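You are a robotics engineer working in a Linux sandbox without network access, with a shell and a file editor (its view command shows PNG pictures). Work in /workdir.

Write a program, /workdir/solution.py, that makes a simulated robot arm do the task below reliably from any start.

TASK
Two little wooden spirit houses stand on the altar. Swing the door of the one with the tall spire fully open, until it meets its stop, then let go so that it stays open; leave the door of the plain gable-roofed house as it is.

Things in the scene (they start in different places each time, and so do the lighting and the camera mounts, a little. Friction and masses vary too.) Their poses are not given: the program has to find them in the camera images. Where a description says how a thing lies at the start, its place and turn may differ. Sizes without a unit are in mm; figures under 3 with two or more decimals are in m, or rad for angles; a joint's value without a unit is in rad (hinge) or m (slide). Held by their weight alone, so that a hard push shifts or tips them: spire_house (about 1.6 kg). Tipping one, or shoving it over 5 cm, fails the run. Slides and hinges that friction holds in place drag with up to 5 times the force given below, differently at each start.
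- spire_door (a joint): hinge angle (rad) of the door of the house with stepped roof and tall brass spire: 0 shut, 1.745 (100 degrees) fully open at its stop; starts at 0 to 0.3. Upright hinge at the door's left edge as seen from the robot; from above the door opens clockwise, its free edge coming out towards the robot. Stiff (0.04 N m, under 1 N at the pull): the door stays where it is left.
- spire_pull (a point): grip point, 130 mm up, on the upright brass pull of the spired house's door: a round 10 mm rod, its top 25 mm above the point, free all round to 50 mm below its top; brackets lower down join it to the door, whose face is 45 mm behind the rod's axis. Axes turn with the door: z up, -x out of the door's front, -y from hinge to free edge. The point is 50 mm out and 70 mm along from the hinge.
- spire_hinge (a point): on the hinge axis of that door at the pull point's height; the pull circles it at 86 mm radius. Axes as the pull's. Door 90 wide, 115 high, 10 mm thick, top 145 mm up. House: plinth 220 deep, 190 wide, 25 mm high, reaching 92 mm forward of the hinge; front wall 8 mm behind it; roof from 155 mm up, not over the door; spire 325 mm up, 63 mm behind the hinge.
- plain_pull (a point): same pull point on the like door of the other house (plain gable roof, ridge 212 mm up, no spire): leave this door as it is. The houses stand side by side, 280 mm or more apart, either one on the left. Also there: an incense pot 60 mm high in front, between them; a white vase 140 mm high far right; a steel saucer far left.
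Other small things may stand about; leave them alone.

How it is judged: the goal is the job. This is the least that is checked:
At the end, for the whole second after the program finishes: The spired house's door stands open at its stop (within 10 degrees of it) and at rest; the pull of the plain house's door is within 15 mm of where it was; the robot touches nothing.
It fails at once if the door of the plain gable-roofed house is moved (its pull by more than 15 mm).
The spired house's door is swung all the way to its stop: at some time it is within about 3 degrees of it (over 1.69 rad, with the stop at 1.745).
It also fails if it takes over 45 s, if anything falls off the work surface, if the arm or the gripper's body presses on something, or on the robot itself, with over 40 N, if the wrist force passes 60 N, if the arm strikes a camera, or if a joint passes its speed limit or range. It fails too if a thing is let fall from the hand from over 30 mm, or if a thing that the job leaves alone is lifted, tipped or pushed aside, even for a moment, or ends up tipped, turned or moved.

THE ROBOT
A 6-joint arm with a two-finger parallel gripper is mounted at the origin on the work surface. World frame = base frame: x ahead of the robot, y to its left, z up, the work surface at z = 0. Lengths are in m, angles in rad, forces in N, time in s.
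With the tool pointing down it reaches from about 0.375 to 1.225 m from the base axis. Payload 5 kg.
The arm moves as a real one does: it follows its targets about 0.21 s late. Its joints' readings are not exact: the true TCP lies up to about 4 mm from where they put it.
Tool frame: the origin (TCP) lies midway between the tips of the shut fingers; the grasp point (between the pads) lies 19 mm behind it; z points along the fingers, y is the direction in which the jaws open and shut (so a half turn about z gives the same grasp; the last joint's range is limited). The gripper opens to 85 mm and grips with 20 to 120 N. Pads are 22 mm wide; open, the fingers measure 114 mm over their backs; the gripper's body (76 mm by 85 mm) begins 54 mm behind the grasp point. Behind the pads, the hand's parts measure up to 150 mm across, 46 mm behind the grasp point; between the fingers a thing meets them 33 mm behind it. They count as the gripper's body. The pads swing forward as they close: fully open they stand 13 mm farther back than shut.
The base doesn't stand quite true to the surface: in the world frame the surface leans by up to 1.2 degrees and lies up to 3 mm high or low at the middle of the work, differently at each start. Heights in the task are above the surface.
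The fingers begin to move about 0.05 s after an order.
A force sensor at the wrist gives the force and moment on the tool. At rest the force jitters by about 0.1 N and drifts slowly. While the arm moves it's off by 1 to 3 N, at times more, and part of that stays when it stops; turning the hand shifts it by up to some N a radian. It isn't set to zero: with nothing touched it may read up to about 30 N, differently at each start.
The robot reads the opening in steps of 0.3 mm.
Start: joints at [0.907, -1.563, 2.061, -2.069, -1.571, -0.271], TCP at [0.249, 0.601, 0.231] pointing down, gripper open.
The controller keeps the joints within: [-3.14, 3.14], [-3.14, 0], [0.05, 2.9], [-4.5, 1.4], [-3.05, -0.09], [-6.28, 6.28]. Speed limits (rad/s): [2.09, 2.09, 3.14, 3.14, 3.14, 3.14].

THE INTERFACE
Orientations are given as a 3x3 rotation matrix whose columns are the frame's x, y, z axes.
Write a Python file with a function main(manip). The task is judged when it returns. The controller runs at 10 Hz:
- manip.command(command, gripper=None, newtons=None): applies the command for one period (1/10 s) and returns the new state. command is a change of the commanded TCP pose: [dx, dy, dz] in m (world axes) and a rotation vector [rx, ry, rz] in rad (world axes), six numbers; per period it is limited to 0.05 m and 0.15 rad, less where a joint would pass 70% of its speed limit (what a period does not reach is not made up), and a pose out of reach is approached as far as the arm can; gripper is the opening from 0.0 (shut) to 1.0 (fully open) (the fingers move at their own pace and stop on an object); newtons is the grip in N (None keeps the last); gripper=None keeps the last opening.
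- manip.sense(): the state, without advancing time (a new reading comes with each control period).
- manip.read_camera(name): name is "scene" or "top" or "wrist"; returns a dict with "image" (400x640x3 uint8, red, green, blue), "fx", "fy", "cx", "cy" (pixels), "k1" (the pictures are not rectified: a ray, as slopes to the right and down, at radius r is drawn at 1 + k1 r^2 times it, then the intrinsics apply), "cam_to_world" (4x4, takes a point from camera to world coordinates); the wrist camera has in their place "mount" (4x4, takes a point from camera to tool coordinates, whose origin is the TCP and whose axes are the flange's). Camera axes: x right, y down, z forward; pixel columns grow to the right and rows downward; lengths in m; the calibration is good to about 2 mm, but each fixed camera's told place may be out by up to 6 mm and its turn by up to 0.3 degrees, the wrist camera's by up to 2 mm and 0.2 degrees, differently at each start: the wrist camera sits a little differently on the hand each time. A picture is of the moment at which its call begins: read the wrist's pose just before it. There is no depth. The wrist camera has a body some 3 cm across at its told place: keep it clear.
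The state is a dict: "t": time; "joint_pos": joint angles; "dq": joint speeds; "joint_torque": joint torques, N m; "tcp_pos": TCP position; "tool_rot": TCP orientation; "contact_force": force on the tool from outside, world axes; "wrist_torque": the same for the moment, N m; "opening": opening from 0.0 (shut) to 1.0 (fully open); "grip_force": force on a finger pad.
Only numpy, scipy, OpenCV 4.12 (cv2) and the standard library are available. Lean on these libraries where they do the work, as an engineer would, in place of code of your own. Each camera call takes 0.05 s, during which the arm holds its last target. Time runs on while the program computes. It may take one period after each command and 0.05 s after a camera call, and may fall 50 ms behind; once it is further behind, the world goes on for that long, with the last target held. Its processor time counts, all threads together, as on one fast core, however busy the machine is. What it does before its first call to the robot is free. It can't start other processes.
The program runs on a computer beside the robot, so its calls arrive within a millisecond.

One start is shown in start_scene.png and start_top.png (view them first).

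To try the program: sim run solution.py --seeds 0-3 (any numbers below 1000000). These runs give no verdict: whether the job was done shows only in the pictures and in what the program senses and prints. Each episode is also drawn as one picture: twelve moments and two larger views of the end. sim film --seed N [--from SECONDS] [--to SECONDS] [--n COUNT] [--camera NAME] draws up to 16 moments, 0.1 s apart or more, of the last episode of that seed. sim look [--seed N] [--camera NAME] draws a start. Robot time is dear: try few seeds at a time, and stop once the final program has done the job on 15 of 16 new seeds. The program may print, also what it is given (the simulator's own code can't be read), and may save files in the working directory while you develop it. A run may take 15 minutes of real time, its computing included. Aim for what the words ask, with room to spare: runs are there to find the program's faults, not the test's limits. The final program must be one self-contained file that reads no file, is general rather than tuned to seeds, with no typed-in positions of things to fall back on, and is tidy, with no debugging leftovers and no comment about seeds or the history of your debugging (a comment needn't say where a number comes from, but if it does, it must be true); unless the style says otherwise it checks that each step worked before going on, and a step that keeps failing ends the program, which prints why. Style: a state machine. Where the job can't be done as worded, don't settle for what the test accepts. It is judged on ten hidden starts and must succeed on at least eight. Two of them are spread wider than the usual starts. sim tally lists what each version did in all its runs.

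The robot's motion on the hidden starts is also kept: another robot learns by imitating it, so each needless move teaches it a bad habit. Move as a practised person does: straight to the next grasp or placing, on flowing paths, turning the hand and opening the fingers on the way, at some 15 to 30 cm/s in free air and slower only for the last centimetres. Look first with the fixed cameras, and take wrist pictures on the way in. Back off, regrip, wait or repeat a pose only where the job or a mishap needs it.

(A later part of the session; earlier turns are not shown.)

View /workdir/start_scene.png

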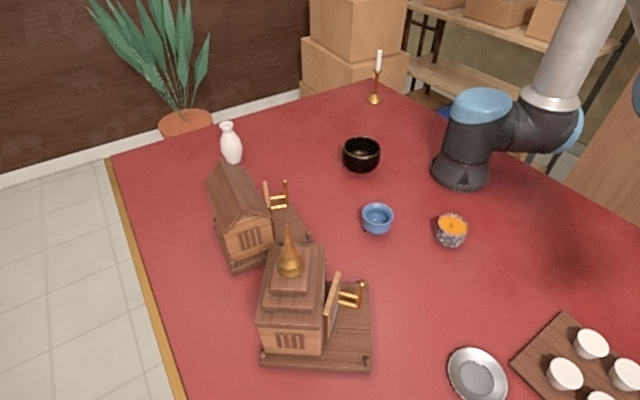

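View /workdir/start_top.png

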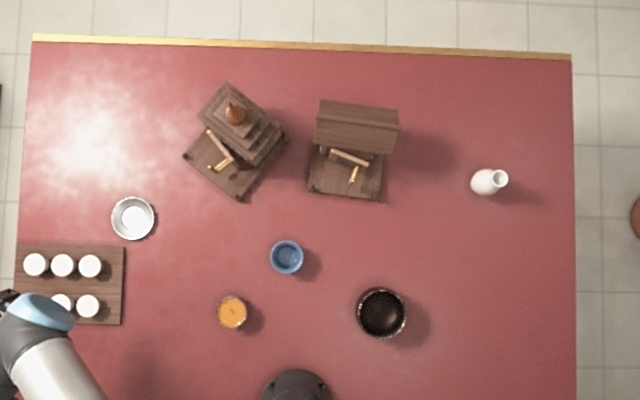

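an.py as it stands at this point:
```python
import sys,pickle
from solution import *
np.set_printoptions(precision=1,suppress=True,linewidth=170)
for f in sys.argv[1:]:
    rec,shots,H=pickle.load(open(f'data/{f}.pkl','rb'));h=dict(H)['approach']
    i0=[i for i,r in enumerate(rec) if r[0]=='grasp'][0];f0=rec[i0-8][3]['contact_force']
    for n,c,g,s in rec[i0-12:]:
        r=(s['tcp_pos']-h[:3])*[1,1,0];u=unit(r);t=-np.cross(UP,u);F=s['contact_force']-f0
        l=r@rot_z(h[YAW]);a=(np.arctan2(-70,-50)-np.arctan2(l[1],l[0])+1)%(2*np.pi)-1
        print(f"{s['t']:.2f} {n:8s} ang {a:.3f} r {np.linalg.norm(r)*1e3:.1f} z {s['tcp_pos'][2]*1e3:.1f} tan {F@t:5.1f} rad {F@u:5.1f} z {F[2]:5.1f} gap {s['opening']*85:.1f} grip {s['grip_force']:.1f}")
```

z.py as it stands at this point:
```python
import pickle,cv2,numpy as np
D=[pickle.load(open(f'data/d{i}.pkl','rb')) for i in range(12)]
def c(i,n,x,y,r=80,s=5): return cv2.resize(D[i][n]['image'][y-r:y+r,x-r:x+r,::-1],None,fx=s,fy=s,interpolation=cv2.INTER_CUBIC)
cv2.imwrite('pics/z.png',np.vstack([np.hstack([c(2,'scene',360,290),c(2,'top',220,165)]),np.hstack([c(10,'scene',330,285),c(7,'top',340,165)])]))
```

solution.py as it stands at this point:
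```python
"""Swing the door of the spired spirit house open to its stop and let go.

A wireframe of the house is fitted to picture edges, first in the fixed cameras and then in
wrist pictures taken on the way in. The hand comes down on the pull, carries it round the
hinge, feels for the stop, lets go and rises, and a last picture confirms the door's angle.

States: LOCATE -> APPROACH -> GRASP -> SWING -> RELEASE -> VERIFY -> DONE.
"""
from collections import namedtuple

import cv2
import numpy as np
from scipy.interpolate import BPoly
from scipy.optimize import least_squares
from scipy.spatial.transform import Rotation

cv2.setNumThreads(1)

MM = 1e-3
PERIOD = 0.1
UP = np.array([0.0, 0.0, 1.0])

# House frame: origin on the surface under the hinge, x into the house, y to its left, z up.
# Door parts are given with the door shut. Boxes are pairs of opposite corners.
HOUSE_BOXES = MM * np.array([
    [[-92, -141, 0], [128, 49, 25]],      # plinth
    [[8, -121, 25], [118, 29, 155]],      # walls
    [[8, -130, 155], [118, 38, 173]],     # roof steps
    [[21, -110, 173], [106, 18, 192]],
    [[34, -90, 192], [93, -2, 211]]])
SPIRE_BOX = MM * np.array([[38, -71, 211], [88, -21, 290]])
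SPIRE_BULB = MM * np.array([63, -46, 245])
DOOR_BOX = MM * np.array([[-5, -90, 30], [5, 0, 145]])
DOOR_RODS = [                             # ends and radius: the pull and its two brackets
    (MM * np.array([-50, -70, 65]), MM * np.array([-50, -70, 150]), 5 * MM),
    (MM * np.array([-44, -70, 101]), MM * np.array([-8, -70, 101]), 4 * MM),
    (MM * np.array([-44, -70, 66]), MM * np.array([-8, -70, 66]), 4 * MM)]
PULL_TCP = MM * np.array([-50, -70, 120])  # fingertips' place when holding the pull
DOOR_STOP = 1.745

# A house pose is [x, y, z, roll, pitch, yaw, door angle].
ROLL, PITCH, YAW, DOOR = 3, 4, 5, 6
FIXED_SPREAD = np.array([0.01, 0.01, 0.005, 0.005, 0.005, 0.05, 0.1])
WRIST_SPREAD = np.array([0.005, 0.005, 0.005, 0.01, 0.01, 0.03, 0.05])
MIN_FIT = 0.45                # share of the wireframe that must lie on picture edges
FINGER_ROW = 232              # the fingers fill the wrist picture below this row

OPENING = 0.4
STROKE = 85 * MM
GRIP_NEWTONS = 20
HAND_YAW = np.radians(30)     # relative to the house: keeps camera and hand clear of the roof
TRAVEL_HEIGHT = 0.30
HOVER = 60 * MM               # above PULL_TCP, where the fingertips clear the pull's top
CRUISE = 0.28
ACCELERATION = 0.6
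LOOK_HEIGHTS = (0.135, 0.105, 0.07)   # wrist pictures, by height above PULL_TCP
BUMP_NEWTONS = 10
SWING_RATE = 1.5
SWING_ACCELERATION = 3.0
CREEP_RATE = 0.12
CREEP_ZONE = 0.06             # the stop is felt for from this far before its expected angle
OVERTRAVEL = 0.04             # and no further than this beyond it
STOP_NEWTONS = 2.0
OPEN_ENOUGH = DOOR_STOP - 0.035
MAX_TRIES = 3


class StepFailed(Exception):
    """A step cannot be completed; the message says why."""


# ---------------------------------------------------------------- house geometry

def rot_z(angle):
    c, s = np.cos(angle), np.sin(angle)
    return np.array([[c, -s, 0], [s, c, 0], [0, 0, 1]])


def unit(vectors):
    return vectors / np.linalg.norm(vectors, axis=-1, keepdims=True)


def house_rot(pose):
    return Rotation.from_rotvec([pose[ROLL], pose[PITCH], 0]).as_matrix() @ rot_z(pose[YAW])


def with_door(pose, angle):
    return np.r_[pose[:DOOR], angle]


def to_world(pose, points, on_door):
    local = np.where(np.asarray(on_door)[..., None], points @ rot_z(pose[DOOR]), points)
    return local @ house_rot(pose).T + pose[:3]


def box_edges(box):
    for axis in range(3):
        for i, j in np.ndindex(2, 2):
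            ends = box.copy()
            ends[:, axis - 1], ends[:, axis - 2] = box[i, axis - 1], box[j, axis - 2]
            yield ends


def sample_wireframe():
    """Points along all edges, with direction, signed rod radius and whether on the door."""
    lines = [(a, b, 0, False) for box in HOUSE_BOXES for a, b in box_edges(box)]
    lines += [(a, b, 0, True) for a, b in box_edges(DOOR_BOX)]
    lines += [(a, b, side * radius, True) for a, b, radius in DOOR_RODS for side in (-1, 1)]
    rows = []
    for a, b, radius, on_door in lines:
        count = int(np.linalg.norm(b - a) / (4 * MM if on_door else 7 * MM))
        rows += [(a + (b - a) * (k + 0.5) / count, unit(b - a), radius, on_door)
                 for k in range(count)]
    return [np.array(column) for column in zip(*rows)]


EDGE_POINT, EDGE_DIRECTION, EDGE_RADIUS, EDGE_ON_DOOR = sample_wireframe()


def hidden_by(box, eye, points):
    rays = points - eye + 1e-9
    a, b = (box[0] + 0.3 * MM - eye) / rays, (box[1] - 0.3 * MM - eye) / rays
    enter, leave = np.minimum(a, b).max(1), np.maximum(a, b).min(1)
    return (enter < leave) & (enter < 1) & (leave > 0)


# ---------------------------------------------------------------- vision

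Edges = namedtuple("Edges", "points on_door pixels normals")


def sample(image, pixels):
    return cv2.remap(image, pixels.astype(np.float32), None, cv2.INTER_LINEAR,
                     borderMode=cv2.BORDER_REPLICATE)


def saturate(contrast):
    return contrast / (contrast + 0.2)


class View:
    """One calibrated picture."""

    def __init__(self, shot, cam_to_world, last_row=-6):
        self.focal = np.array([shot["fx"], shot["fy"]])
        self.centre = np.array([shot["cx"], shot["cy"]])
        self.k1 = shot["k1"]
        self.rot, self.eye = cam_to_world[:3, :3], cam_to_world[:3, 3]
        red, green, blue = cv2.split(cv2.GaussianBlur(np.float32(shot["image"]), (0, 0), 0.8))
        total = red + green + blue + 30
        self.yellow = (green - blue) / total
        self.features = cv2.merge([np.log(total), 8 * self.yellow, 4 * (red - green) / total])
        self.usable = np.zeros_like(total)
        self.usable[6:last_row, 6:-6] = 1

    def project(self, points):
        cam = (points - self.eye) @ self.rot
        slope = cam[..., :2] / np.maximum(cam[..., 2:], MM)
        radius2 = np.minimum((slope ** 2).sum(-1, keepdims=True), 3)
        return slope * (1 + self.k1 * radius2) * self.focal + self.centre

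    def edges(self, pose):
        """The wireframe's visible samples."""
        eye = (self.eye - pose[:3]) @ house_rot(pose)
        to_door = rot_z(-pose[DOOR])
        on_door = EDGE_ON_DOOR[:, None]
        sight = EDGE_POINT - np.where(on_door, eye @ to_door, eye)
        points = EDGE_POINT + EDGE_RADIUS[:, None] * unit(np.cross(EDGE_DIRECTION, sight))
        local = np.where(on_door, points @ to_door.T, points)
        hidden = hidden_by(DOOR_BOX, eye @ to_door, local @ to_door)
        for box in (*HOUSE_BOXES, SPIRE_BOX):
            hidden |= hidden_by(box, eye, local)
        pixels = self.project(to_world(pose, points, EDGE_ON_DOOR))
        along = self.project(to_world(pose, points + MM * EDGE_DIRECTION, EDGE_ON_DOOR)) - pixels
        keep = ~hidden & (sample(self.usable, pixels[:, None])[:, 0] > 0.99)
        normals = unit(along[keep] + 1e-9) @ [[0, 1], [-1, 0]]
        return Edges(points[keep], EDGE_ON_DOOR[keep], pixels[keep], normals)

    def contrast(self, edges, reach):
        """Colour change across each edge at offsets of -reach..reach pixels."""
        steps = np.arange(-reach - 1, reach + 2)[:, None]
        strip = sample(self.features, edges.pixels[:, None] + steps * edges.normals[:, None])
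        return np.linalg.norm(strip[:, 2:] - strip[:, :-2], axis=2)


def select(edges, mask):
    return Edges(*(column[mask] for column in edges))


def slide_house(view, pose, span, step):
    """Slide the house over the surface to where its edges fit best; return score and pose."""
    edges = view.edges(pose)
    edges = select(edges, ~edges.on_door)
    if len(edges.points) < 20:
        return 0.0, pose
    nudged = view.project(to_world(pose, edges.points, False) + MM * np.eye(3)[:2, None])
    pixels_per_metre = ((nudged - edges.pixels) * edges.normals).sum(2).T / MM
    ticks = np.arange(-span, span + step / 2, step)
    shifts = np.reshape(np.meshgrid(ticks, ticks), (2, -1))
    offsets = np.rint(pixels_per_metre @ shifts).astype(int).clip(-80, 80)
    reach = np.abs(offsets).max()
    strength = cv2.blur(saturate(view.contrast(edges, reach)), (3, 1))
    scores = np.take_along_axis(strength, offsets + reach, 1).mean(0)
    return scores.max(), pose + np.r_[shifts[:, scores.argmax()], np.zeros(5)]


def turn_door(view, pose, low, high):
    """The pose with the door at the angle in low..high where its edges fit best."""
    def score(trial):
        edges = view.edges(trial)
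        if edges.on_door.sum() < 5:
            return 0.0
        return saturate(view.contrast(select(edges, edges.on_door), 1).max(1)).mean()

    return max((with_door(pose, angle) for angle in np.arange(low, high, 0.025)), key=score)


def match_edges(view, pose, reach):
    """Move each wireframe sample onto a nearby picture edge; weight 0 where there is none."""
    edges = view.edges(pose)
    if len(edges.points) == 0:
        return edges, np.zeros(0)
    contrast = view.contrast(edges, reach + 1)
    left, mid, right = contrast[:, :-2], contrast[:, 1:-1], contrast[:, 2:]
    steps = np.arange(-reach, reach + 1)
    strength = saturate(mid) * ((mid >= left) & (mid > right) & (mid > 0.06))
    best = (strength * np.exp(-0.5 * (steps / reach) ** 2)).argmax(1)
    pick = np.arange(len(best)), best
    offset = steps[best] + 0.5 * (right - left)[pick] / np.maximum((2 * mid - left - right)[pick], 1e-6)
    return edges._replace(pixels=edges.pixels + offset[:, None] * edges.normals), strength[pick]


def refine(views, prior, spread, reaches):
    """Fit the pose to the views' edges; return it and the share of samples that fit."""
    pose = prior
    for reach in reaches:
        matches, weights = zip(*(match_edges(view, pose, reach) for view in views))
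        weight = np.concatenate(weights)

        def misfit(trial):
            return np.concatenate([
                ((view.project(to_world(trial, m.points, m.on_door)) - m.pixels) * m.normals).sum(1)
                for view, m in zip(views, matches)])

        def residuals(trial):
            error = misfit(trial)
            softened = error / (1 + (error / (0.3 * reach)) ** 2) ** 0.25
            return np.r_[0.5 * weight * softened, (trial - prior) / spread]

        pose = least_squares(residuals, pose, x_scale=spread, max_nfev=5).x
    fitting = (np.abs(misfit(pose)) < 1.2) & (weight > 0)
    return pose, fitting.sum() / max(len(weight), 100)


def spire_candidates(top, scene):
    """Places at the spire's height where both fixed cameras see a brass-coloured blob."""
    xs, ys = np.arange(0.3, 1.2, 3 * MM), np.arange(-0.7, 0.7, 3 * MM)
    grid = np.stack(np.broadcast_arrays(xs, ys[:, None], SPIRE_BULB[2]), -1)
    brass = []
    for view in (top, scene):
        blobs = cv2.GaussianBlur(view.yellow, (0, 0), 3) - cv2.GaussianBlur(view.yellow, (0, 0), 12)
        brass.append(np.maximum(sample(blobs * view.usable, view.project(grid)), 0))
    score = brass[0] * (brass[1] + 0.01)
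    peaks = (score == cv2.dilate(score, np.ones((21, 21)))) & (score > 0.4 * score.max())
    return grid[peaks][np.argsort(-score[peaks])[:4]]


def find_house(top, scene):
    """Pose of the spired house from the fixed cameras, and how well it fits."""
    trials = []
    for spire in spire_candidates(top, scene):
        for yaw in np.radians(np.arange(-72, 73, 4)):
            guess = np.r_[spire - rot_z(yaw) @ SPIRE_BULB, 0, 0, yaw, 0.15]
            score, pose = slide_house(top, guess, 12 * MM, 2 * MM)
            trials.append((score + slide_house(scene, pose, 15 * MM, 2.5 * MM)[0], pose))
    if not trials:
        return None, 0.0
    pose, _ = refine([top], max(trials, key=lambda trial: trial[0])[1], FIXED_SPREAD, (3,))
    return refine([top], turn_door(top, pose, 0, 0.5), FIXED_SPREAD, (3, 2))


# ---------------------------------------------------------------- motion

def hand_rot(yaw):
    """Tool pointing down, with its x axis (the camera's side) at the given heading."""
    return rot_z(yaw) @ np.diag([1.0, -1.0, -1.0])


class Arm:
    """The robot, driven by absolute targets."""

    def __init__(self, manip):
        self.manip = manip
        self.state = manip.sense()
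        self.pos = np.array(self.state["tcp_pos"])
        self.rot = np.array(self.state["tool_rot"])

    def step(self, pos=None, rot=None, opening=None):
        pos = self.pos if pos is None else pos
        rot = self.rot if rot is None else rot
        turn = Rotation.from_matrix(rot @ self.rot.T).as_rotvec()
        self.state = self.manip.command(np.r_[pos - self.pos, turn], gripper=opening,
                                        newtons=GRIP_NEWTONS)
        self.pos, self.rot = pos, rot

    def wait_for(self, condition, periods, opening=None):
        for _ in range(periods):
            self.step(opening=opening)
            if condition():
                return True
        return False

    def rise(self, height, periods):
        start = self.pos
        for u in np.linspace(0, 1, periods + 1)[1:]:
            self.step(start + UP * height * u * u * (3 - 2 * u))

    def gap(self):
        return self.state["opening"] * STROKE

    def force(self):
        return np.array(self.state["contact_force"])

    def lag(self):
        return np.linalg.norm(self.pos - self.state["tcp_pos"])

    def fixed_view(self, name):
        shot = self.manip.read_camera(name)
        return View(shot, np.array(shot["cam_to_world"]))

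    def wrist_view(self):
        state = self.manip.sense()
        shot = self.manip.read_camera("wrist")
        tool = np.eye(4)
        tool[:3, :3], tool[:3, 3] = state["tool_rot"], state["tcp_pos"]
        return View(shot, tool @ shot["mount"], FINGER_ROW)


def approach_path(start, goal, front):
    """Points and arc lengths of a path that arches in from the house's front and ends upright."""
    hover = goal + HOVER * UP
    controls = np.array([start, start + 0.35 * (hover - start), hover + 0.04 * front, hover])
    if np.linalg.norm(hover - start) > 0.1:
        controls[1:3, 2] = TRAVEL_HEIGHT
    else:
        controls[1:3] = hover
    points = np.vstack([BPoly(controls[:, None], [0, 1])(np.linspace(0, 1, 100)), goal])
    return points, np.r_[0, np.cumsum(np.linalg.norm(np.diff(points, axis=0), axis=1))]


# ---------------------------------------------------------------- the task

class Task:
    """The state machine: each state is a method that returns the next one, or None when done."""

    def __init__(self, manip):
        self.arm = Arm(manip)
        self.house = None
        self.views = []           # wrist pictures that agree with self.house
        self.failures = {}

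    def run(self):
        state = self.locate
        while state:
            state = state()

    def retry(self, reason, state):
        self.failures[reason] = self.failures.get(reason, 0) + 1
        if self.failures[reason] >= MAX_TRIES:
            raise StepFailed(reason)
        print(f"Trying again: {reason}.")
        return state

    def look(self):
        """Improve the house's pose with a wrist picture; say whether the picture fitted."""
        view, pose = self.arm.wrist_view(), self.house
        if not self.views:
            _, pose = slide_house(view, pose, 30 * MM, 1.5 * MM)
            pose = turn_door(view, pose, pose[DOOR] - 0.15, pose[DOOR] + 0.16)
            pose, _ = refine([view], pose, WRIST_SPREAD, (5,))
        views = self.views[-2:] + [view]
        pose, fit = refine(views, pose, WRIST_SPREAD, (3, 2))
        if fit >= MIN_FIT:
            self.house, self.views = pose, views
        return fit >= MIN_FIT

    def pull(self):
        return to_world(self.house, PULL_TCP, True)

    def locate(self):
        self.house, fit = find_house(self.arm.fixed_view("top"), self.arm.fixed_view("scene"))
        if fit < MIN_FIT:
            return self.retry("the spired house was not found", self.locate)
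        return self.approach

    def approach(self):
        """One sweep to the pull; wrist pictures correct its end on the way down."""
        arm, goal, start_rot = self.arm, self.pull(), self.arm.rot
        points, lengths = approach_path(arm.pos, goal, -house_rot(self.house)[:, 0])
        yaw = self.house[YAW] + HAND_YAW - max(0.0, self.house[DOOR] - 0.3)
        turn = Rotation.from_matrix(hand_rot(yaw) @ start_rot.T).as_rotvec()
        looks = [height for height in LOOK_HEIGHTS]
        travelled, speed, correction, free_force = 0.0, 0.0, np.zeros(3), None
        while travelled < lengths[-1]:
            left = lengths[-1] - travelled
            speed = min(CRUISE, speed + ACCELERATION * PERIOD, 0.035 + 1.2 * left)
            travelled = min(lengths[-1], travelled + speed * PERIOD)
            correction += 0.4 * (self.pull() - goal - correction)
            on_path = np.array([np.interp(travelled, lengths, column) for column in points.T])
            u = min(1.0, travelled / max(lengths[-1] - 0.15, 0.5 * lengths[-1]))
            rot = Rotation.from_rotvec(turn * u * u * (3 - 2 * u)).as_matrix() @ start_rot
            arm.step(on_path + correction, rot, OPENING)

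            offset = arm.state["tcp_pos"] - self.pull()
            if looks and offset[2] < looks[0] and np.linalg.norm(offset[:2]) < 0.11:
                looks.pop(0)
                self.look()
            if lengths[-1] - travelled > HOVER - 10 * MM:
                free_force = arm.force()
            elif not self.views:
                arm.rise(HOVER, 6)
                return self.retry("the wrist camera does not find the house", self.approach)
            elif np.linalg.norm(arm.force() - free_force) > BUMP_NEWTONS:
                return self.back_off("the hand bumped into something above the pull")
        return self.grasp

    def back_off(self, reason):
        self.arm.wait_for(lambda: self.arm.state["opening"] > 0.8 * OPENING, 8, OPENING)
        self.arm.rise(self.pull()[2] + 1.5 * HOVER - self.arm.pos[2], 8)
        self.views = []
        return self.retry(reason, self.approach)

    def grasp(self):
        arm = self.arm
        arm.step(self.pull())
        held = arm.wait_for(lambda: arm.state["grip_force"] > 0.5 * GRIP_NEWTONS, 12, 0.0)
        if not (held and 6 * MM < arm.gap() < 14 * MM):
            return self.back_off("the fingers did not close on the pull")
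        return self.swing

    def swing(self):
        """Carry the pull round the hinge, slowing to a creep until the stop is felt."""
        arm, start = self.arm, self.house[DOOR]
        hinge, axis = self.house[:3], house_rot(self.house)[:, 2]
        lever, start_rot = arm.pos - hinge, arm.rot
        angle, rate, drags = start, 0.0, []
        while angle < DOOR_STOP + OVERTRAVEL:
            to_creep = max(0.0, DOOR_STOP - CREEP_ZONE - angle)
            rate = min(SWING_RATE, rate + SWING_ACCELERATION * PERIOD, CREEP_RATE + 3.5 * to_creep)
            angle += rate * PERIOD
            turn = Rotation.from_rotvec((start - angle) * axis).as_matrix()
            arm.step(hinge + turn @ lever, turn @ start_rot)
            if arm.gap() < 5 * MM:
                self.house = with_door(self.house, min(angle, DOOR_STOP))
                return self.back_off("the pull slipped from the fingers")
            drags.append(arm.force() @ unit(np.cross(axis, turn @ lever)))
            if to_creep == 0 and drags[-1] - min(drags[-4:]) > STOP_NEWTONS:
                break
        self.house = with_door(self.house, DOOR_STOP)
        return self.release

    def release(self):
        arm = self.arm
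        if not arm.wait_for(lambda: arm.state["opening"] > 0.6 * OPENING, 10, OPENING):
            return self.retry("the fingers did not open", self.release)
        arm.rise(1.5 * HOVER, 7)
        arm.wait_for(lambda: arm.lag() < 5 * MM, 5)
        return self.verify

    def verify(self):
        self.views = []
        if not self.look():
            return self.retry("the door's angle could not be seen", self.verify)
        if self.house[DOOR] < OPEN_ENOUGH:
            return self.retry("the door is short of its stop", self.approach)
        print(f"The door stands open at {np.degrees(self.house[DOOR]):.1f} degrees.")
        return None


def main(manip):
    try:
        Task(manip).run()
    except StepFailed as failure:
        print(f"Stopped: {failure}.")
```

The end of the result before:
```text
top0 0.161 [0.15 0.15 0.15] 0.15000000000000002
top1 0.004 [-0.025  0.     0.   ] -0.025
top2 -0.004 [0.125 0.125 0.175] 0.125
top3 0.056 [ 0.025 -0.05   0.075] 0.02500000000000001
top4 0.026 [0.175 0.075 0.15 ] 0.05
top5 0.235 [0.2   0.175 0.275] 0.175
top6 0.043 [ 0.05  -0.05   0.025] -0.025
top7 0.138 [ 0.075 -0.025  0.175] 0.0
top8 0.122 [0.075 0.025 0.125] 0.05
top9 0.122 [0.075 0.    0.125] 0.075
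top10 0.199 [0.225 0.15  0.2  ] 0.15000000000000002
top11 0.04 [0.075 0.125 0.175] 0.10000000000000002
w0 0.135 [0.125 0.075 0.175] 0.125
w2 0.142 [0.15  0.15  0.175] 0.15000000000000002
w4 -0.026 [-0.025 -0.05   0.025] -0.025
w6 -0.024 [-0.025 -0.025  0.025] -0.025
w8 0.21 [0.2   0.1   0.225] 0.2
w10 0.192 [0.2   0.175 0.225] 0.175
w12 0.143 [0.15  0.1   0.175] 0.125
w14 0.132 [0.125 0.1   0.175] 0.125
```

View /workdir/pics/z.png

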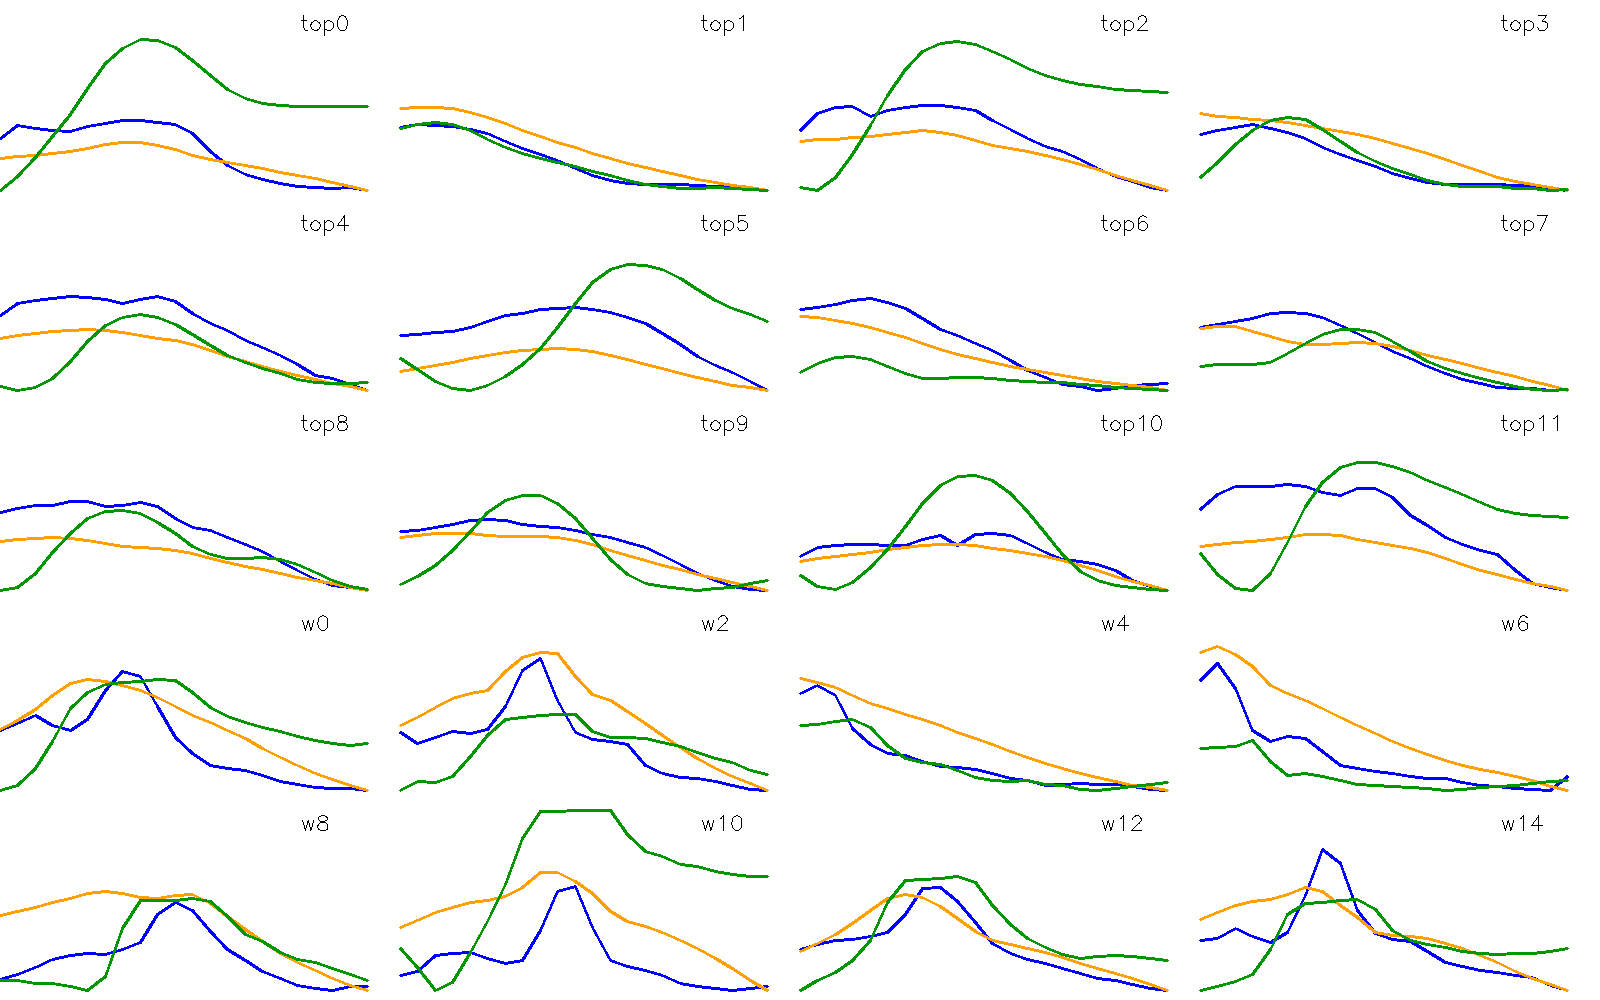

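```bash
cd /workdir; python3 - <<'E'
s=open('solution.py').read()
def rep(a,b):
    global s
    assert s.count(a)==1,a
    s=s.replace(a,b)
rep('''PULL_TCP = MM * np.array([-50, -70, 120])''','''DOOR_TOP = MM * np.linspace([0, -5, 145], [0, -85, 145], 12)
PULL_TCP = MM * np.array([-50, -70, 127])''')
rep('''where its edges fit best."""
    def score(trial):''','''that best fits its edges and pale top."""
    def score(trial):''')
rep('''        return saturate(view.contrast(select(edges, edges.on_door), 1).max(1)).mean()
''','''        sharpness = saturate(view.contrast(select(edges, edges.on_door), 1).max(1)).mean()
        top = sample(view.features, view.project(to_world(trial, DOOR_TOP, True))[None])
        return sharpness + 0.5 * top[..., 0].mean()
''')
rep("0.005, 0.05, 0.1])","0.005, 0.05, 0.01])")
rep("pose[DOOR] - 0.15, pose[DOOR] + 0.16)","pose[DOOR] - 0.25, pose[DOOR] + 0.26)")
rep("STROKE = 85 * MM\n","STROKE = 85 * MM\nHOLD_GAP = 9.6 * MM\n")
rep("TRAVEL_HEIGHT =","TANGENT_YAW = np.arctan2(70, 50)   # relative to the door: jaws along the pull's path\nTRAVEL_HEIGHT =")
rep("HOVER = 60 * MM ","HOVER = 55 * MM ")
rep('''        held = arm.wait_for(lambda: arm.state["grip_force"] > 0.5 * GRIP_NEWTONS, 12, 0.0)
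        if not (held and 6 * MM < arm.gap() < 14 * MM):''','''        held = arm.wait_for(lambda: arm.state["grip_force"] > 10, 6, HOLD_GAP / STROKE)
        if not (6 * MM < arm.gap() < 14 * MM):''')
rep('''        lever, start_rot = arm.pos - hinge, arm.rot
''','''        lever, start_rot = arm.pos - hinge, arm.rot
        end_rot = hand_rot(self.house[YAW] + TANGENT_YAW - DOOR_STOP)
        hand_turn = Rotation.from_matrix(end_rot @ start_rot.T).as_rotvec()
''')
rep('''            arm.step(hinge + turn @ lever, turn @ start_rot)
''','''            share = min(1.0, (angle - start) / max(DOOR_STOP - start, 0.2))
            arm.step(hinge + turn @ lever, Rotation.from_rotvec(share * hand_turn).as_matrix() @ start_rot)
''')
rep("self.house[YAW] + HAND_YAW - max(0.0, self.house[DOOR] - 0.3)","self.house[YAW] + min(HAND_YAW, TANGENT_YAW - self.house[DOOR])")
open('solution.py','w').write(s)
E
cat solution.py dbg_tail.py > dbg.py; sim run dbg.py --seeds 2,5 | tee out.txt; python3 an.py $(grep -o 'r_[0-9]*$' out.txt) | grep -v approach
```

```text
seed 2: ran (9.15 s, 0.25 s of it while the program computed)
  peaks (forces smoothed over 0.04 s; joint_speed as a share of its limit): {'wrist_N': 10.82, 'joint_speed': 0.45}
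  printed:
    
       fit 1 [ 0.618   0.2735  0.0017  0.0019  0.0006 -0.5411  0.1512] 0.81 [0.5349 0.2513 0.1287]  locate end t=0.35
       fit 1 [ 0.6126  0.2707  0.0107 -0.0082 -0.001  -0.5464  0.2093] 0.53 [0.5281 0.2551 0.1378]
       fit 2 [ 0.6125  0.2701  0.0108 -0.0099 -0.0032 -0.5442  0.2022] 0.62 [0.5279 0.2539 0.1377]
       fit 3 [ 0.6124  0.27    0.0099 -0.0064 -0.0026 -0.543   0.1985] 0.61 [0.5279 0.2529 0.1368]  approach end t=3.60  grasp end t=4.30  swing end t=6.60  release end t=7.70
       fit 1 [ 0.6126  0.2741  0.0074 -0.0015 -0.0115 -0.5431  1.7414] 0.79 [0.591  0.3579 0.1341]The door stands open at 99.8 degrees.
      verify end t=7.75log r_421069
seed 5: ran (14.41 s, 0.21 s of it while the program computed)
  peaks (forces smoothed over 0.04 s; joint_speed as a share of its limit): {'wrist_N': 10.32, 'joint_speed': 0.5}
  printed:
    
       fit 1 [ 0.6787 -0.0768  0.0009  0.0015 -0.0016 -0.3752  0.275 ] 0.83 [ 0.5963 -0.1025  0.1277]  locate end t=0.31
       fit 1 [ 0.6839 -0.0759  0.0034  0.0086  0.0008 -0.3722  0.3063] 0.69 [ 0.6011 -0.1001  0.1303]
       fit 2 [ 0.6841 -0.0764  0.0021  0.0138  0.0014 -0.3697  0.3103] 0.64 [ 0.6014 -0.1011  0.1288]
       fit 3 [ 0.6842 -0.0764  0.001   0.0199  0.0004 -0.3664  0.3119] 0.68 [ 0.6014 -0.1021  0.1276]  approach end t=4.66  grasp end t=5.36  swing end t=7.66  release end t=8.76
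       fit 1 [ 0.6866 -0.0747 -0.0011  0.0156  0.0029 -0.3966  1.6858] 0.74 [0.6504 0.0012 0.1272]Trying again: the door is short of its stop.
      verify end t=8.81
       fit 2 [ 0.6871 -0.074  -0.0016  0.017   0.0045 -0.407   1.6637] 0.77 [0.6502 0.0013 0.1268]
       fit 3 [ 0.6872 -0.0737 -0.0019  0.0182  0.0052 -0.4091  1.6583] 0.81 [0.6501 0.0013 0.1267]
       fit 3 [ 0.6871 -0.0737 -0.002   0.0186  0.0058 -0.4087  1.659 ] 0.8 [0.6502 0.0012 0.1266]  approach end t=10.16  grasp end t=10.86  swing end t=11.86  release end t=12.96
       fit 1 [ 0.6871 -0.0739 -0.003   0.0185  0.0064 -0.4106  1.7517] 0.81 [0.6577 0.0042 0.1257]The door stands open at 100.4 degrees.
      verify end t=13.01log r_424557
seed 2 drawn, picture: /workdir/pics/film_20_2.png
seed 5 drawn, picture: /workdir/pics/film_20_5.png
2 run
3.70 grasp    ang 0.209 r 86.2 z 139.8 tan  -0.4 rad  -0.2 z   0.2 gap 33.9 grip 0.0
3.80 grasp    ang 0.209 r 86.2 z 138.1 tan  -0.2 rad  -0.5 z   0.4 gap 28.1 grip 0.0
3.90 grasp    ang 0.209 r 86.2 z 137.3 tan  -3.0 rad   1.0 z   1.5 gap 13.3 grip 1.1
4.00 grasp    ang 0.208 r 86.2 z 137.0 tan  -1.4 rad   3.9 z   6.0 gap 9.6 grip 4.5
4.10 grasp    ang 0.208 r 86.2 z 137.0 tan  -1.8 rad   4.9 z   7.2 gap 9.6 grip 4.6
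4.20 grasp    ang 0.208 r 86.2 z 137.0 tan  -1.7 rad   5.4 z   7.7 gap 9.6 grip 4.6
4.30 grasp    ang 0.208 r 86.1 z 137.0 tan  -1.9 rad   5.4 z   7.9 gap 9.6 grip 4.6
4.40 swing    ang 0.210 r 86.2 z 137.0 tan  -1.7 rad   5.7 z   8.0 gap 9.6 grip 4.7
4.50 swing    ang 0.222 r 86.2 z 137.0 tan  -1.4 rad   5.7 z   8.7 gap 9.6 grip 4.7
4.60 swing    ang 0.257 r 86.1 z 137.0 tan  -2.3 rad   5.3 z   8.9 gap 9.6 grip 4.7
4.70 swing    ang 0.318 r 85.9 z 137.0 tan  -2.6 rad   6.2 z   9.7 gap 9.6 grip 4.8
4.80 swing    ang 0.407 r 85.7 z 137.0 tan  -1.9 rad   4.9 z   8.5 gap 9.6 grip 4.8
4.90 swing    ang 0.526 r 85.4 z 137.0 tan  -2.3 rad   5.6 z   8.5 gap 9.6 grip 4.8
5.00 swing    ang 0.661 r 85.1 z 136.9 tan  -2.5 rad   6.6 z   7.4 gap 9.6 grip 4.9
5.10 swing    ang 0.805 r 85.0 z 136.9 tan  -2.4 rad   5.4 z   7.9 gap 9.6 grip 4.8
5.20 swing    ang 0.953 r 85.1 z 136.9 tan  -1.8 rad   6.1 z   7.2 gap 9.6 grip 4.8
5.30 swing    ang 1.102 r 85.2 z 136.9 tan  -1.9 rad   6.4 z   7.0 gap 9.6 grip 4.6
5.40 swing    ang 1.249 r 85.3 z 136.9 tan  -1.5 rad   6.5 z   8.0 gap 9.6 grip 4.6
5.50 swing    ang 1.383 r 85.5 z 137.0 tan  -2.8 rad   4.4 z   7.8 gap 9.6 grip 4.5
5.60 swing    ang 1.489 r 85.8 z 137.1 tan  -1.6 rad   1.5 z   8.7 gap 9.6 grip 4.5
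5.70 swing    ang 1.566 r 86.1 z 137.1 tan  -1.4 rad  -1.8 z   8.5 gap 9.6 grip 4.4
5.80 swing    ang 1.619 r 86.3 z 137.0 tan  -1.5 rad  -3.0 z   7.9 gap 9.6 grip 4.4
5.90 swing    ang 1.656 r 86.4 z 137.0 tan  -1.8 rad  -3.8 z   8.0 gap 9.6 grip 4.4
6.00 swing    ang 1.679 r 86.5 z 137.0 tan  -1.8 rad  -3.9 z   7.9 gap 9.6 grip 4.4
6.10 swing    ang 1.697 r 86.5 z 137.0 tan  -1.9 rad  -3.7 z   7.9 gap 9.6 grip 4.4
6.20 swing    ang 1.710 r 86.6 z 136.9 tan  -1.5 rad  -3.8 z   8.0 gap 9.6 grip 4.4
6.30 swing    ang 1.723 r 86.6 z 136.9 tan  -1.6 rad  -4.0 z   7.9 gap 9.6 grip 4.4
6.40 swing    ang 1.735 r 86.5 z 136.9 tan  -2.4 rad  -3.9 z   8.0 gap 9.6 grip 4.4
6.50 swing    ang 1.747 r 86.6 z 136.9 tan  -2.2 rad  -3.9 z   7.7 gap 9.6 grip 4.4
6.60 swing    ang 1.758 r 86.7 z 136.9 tan  -5.1 rad  -1.2 z   9.9 gap 9.6 grip 4.6
6.70 release  ang 1.767 r 86.9 z 136.7 tan  -0.6 rad   1.3 z   0.1 gap 15.6 grip 0.0
6.80 release  ang 1.772 r 86.9 z 136.4 tan  -0.5 rad   1.3 z   0.1 gap 30.4 grip 0.0
6.90 release  ang 1.775 r 86.9 z 136.5 tan  -0.8 rad   1.3 z  -0.1 gap 33.9 grip 0.0
7.00 release  ang 1.776 r 86.8 z 138.5 tan  -0.5 rad   1.3 z  -0.6 gap 33.9 grip 0.0
7.10 release  ang 1.775 r 86.9 z 144.7 tan  -0.8 rad   1.5 z  -0.4 gap 33.9 grip 0.0
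7.20 release  ang 1.777 r 86.9 z 155.6 tan  -0.6 rad   0.9 z  -0.3 gap 33.9 grip 0.0
7.30 release  ang 1.780 r 86.9 z 170.1 tan  -0.4 rad   1.2 z   0.4 gap 33.9 grip 0.0
7.40 release  ang 1.782 r 86.9 z 185.7 tan  -1.1 rad   1.3 z   0.3 gap 33.9 grip 0.0
7.50 release  ang 1.783 r 86.9 z 199.9 tan  -0.5 rad   1.1 z   0.8 gap 33.9 grip 0.0
7.60 release  ang 1.783 r 86.9 z 209.9 tan  -0.6 rad   1.2 z   1.3 gap 33.9 grip 0.0
7.70 release  ang 1.781 r 86.9 z 215.2 tan  -0.6 rad   1.6 z   0.4 gap 33.9 grip 0.0
4.76 grasp    ang 0.224 r 90.3 z 132.3 tan   0.6 rad   0.1 z   0.1 gap 33.9 grip 0.0
4.86 grasp    ang 0.223 r 90.3 z 129.6 tan   0.6 rad   0.2 z   0.4 gap 28.1 grip 0.0
4.96 grasp    ang 0.223 r 90.3 z 128.3 tan   0.3 rad   0.4 z   0.2 gap 13.3 grip 0.0
5.06 grasp    ang 0.222 r 90.2 z 128.0 tan   1.8 rad   3.7 z   7.4 gap 9.8 grip 5.5
5.16 grasp    ang 0.221 r 90.2 z 128.0 tan   1.7 rad   4.8 z   8.9 gap 9.8 grip 5.6
5.26 grasp    ang 0.220 r 90.2 z 128.0 tan   1.5 rad   4.8 z   9.1 gap 9.8 grip 5.6
5.36 grasp    ang 0.220 r 90.2 z 128.0 tan   1.9 rad   5.2 z   9.5 gap 9.8 grip 5.7
5.46 swing    ang 0.222 r 90.1 z 128.0 tan   0.4 rad   4.9 z   8.7 gap 9.8 grip 5.7
5.56 swing    ang 0.232 r 90.0 z 128.0 tan  -1.7 rad   3.3 z   6.9 gap 9.8 grip 5.6
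5.66 swing    ang 0.265 r 89.8 z 128.1 tan  -1.8 rad   3.9 z   6.6 gap 9.8 grip 5.7
5.76 swing    ang 0.323 r 89.3 z 128.2 tan  -1.8 rad   3.8 z   6.8 gap 9.8 grip 5.7
5.86 swing    ang 0.410 r 88.6 z 128.2 tan  -2.6 rad   3.5 z   7.8 gap 9.8 grip 5.7
5.96 swing    ang 0.524 r 87.6 z 128.5 tan  -2.5 rad   3.5 z   7.4 gap 9.8 grip 5.6
6.06 swing    ang 0.657 r 86.5 z 128.7 tan  -2.9 rad   2.7 z   6.6 gap 9.8 grip 5.5
6.16 swing    ang 0.799 r 85.5 z 128.9 tan  -2.6 rad   2.0 z   6.4 gap 9.8 grip 5.4
6.26 swing    ang 0.945 r 84.6 z 129.1 tan  -2.9 rad   2.1 z   5.7 gap 9.8 grip 5.3
6.36 swing    ang 1.093 r 83.7 z 129.3 tan  -2.8 rad   0.9 z   4.9 gap 9.8 grip 5.1
6.46 swing    ang 1.233 r 83.1 z 129.4 tan  -2.7 rad  -0.0 z   3.8 gap 9.8 grip 4.9
6.56 swing    ang 1.349 r 82.8 z 129.5 tan  -3.3 rad  -0.4 z   4.3 gap 9.6 grip 4.8
6.66 swing    ang 1.436 r 82.8 z 129.6 tan  -1.8 rad  -0.3 z   5.2 gap 9.6 grip 4.7
6.76 swing    ang 1.497 r 82.7 z 129.7 tan  -3.5 rad  -0.6 z   4.4 gap 9.6 grip 4.6
6.86 swing    ang 1.539 r 82.8 z 129.7 tan  -2.4 rad   0.2 z   4.3 gap 9.6 grip 4.6
6.96 swing    ang 1.567 r 82.8 z 129.7 tan  -2.6 rad   0.0 z   4.8 gap 9.6 grip 4.6
7.06 swing    ang 1.586 r 82.8 z 129.7 tan  -2.8 rad   0.4 z   5.1 gap 9.6 grip 4.6
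7.16 swing    ang 1.602 r 82.8 z 129.7 tan  -3.0 rad   0.7 z   5.3 gap 9.6 grip 4.6
7.26 swing    ang 1.616 r 82.7 z 129.7 tan  -2.9 rad   0.9 z   5.4 gap 9.6 grip 4.6
7.36 swing    ang 1.628 r 82.7 z 129.7 tan  -2.6 rad   0.5 z   5.2 gap 9.6 grip 4.5
7.46 swing    ang 1.641 r 82.6 z 129.7 tan  -2.8 rad   0.2 z   5.0 gap 9.6 grip 4.5
7.56 swing    ang 1.654 r 82.5 z 129.7 tan  -2.6 rad   0.6 z   5.1 gap 9.6 grip 4.5
7.66 swing    ang 1.666 r 82.5 z 129.7 tan  -2.8 rad   0.6 z   4.7 gap 9.6 grip 4.5
7.76 release  ang 1.678 r 82.4 z 129.7 tan  -0.8 rad  -2.7 z   0.3 gap 15.6 grip 0.0
7.86 release  ang 1.685 r 82.3 z 129.6 tan  -0.9 rad  -2.7 z   0.3 gap 30.4 grip 0.0
7.96 release  ang 1.688 r 82.3 z 129.7 tan  -1.2 rad  -2.6 z  -0.1 gap 33.9 grip 0.0
8.06 release  ang 1.689 r 82.4 z 131.7 tan  -0.5 rad  -2.5 z  -0.2 gap 33.9 grip 0.0
8.16 release  ang 1.689 r 82.4 z 137.9 tan  -0.9 rad  -2.9 z  -0.5 gap 33.9 grip 0.0
8.26 release  ang 1.691 r 82.3 z 148.9 tan  -0.2 rad  -2.3 z  -0.2 gap 33.9 grip 0.0
8.36 release  ang 1.693 r 82.3 z 163.3 tan  -0.3 rad  -2.7 z   0.3 gap 33.9 grip 0.0
8.46 release  ang 1.694 r 82.1 z 178.9 tan  -0.4 rad  -2.6 z   0.1 gap 33.9 grip 0.0
8.56 release  ang 1.695 r 82.0 z 193.1 tan   0.1 rad  -2.1 z   0.7 gap 33.9 grip 0.0
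8.66 release  ang 1.695 r 82.0 z 203.1 tan  -0.9 rad  -2.6 z   1.0 gap 33.9 grip 0.0
8.76 release  ang 1.694 r 82.1 z 208.4 tan  -0.5 rad  -3.1 z   1.0 gap 33.9 grip 0.0
10.26 grasp    ang 1.654 r 83.5 z 129.5 tan  -1.1 rad  -3.0 z  -0.0 gap 33.9 grip 0.0
10.36 grasp    ang 1.654 r 83.6 z 127.8 tan  -0.9 rad  -2.7 z   0.2 gap 28.1 grip 0.0
10.46 grasp    ang 1.654 r 83.6 z 127.1 tan  -1.1 rad  -2.7 z   0.3 gap 13.3 grip 0.0
10.56 grasp    ang 1.656 r 83.6 z 126.9 tan  -1.6 rad  -0.7 z   4.7 gap 9.8 grip 4.9
10.66 grasp    ang 1.656 r 83.5 z 126.9 tan  -2.2 rad  -0.2 z   5.7 gap 9.8 grip 4.9
10.76 grasp    ang 1.656 r 83.5 z 126.9 tan  -2.1 rad  -0.1 z   6.5 gap 9.8 grip 5.0
10.86 grasp    ang 1.657 r 83.5 z 126.9 tan  -2.0 rad   0.3 z   6.0 gap 9.8 grip 5.0
10.96 swing    ang 1.658 r 83.6 z 126.9 tan  -2.3 rad   0.5 z   6.7 gap 9.8 grip 5.0
11.06 swing    ang 1.666 r 83.6 z 126.9 tan  -2.4 rad   1.0 z   7.1 gap 9.8 grip 5.0
11.16 swing    ang 1.678 r 83.6 z 126.9 tan  -2.3 rad   1.7 z   7.2 gap 9.8 grip 5.0
11.26 swing    ang 1.691 r 83.6 z 126.9 tan  -2.6 rad   1.6 z   7.1 gap 9.8 grip 5.0
11.36 swing    ang 1.704 r 83.6 z 126.9 tan  -2.5 rad   1.2 z   6.7 gap 9.8 grip 5.0
11.46 swing    ang 1.717 r 83.6 z 126.9 tan  -2.8 rad   0.9 z   6.6 gap 9.8 grip 5.0
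11.56 swing    ang 1.729 r 83.6 z 126.9 tan  -2.6 rad   0.6 z   6.4 gap 9.8 grip 5.0
11.66 swing    ang 1.741 r 83.5 z 126.9 tan  -2.7 rad   0.3 z   6.4 gap 9.8 grip 4.9
11.76 swing    ang 1.753 r 83.6 z 126.9 tan  -2.9 rad   0.0 z   5.8 gap 9.8 grip 4.9
11.86 swing    ang 1.765 r 83.5 z 126.9 tan  -3.6 rad  -2.2 z   5.2 gap 9.8 grip 4.9
11.96 release  ang 1.777 r 83.5 z 126.8 tan  -0.7 rad  -2.8 z   0.3 gap 15.6 grip 0.0
12.06 release  ang 1.784 r 83.5 z 126.7 tan  -0.6 rad  -2.8 z   0.5 gap 30.4 grip 0.0
12.16 release  ang 1.786 r 83.6 z 126.8 tan  -0.7 rad  -3.1 z   0.3 gap 33.9 grip 0.0
12.26 release  ang 1.787 r 83.6 z 128.8 tan  -0.6 rad  -2.7 z  -0.1 gap 33.9 grip 0.0
12.36 release  ang 1.787 r 83.6 z 135.0 tan  -0.5 rad  -2.9 z  -0.3 gap 33.9 grip 0.0
12.46 release  ang 1.789 r 83.5 z 145.9 tan  -0.6 rad  -2.8 z  -0.1 gap 33.9 grip 0.0
12.56 release  ang 1.791 r 83.4 z 160.4 tan  -0.8 rad  -2.7 z  -0.4 gap 33.9 grip 0.0
12.66 release  ang 1.793 r 83.3 z 176.0 tan  -0.4 rad  -3.4 z   0.6 gap 33.9 grip 0.0
12.76 release  ang 1.794 r 83.3 z 190.1 tan   0.1 rad  -2.9 z   1.2 gap 33.9 grip 0.0
12.86 release  ang 1.794 r 83.3 z 200.1 tan  -0.5 rad  -3.0 z   0.9 gap 33.9 grip 0.0
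12.96 release  ang 1.792 r 83.4 z 205.4 tan  -0.7 rad  -3.4 z   0.6 gap 33.9 grip 0.0
```

```bash
cd /workdir; cat > mv.py <<'E'
# before/after comparison in the scene and top cameras
import sys,pickle
from solution import *
np.set_printoptions(precision=1,suppress=True,linewidth=170)
out=[]
for f in sys.argv[1:]:
    rec,shots,H=pickle.load(open(f'data/{f}.pkl','rb'));h=H[0][1];row=[];txt=f
    for n in('scene','top'):
        S=[c for m,_,c in shots if m==n];a,b=S[0],S[-1]
        va,vb=[View(c,c['cam_to_world']) for c in(a,b)]
        if n=='scene':
            p=slide_house(va,h,.02,.002)[1];p,_=refine([va],p,FIXED_SPREAD,(3,2))
            # track image patches on the static parts of the house
            e=va.edges(p);e=select(e,~e.on_door&(e.points[:,0]>.005))
            g=[cv2.cvtColor(c['image'],cv2.COLOR_RGB2GRAY) for c in(a,b)]
            q,st,err=cv2.calcOpticalFlowPyrLK(g[0],g[1],np.float32(e.pixels),None,winSize=(13,13),maxLevel=1)
            fl=((q-e.pixels)*e.normals).sum(1)
            def r(x):
                pp=p+np.r_[x[0]*MM,x[1]*MM,0,0,0,np.radians(x[2]),0]
                return ((va.project(to_world(pp,e.points,False))-e.pixels)*e.normals).sum(1)-fl
            txt+=' house moved mm,mm,deg '+str(least_squares(r,np.zeros(3),loss='cauchy',f_scale=.3,diff_step=None).x)
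        c=np.rint(va.project(to_world(h,np.array([0,-.03,.12]),False))).astype(int)+100
        cr=lambda im:cv2.resize(cv2.copyMakeBorder(im,100,100,100,100,0)[c[1]-90:c[1]+90,c[0]-90:c[0]+90],None,fx=2,fy=2)
        row+=[cr(b['image'][...,::-1]),cr(cv2.convertScaleAbs(cv2.absdiff(a['image'],b['image']),alpha=3))]
    row.append(cv2.resize([c for m,_,c in shots if m=='wrist'][-1]['image'][:280,140:500,::-1],(462,360)))
    print(txt);out.append(np.hstack(row))
cv2.imwrite('pics/z.png',np.vstack(out))
E
python3 mv.py r_435243 r_421069 r_424557
```

View /workdir/pics/z.png

```text
r_435243 house moved mm,mm,deg [-0.9  0.6 -0. ]
r_421069 house moved mm,mm,deg [ 1.4  0.5 -0.7]
r_424557 house moved mm,mm,deg [ 5.9  1.3 -2.4]
```

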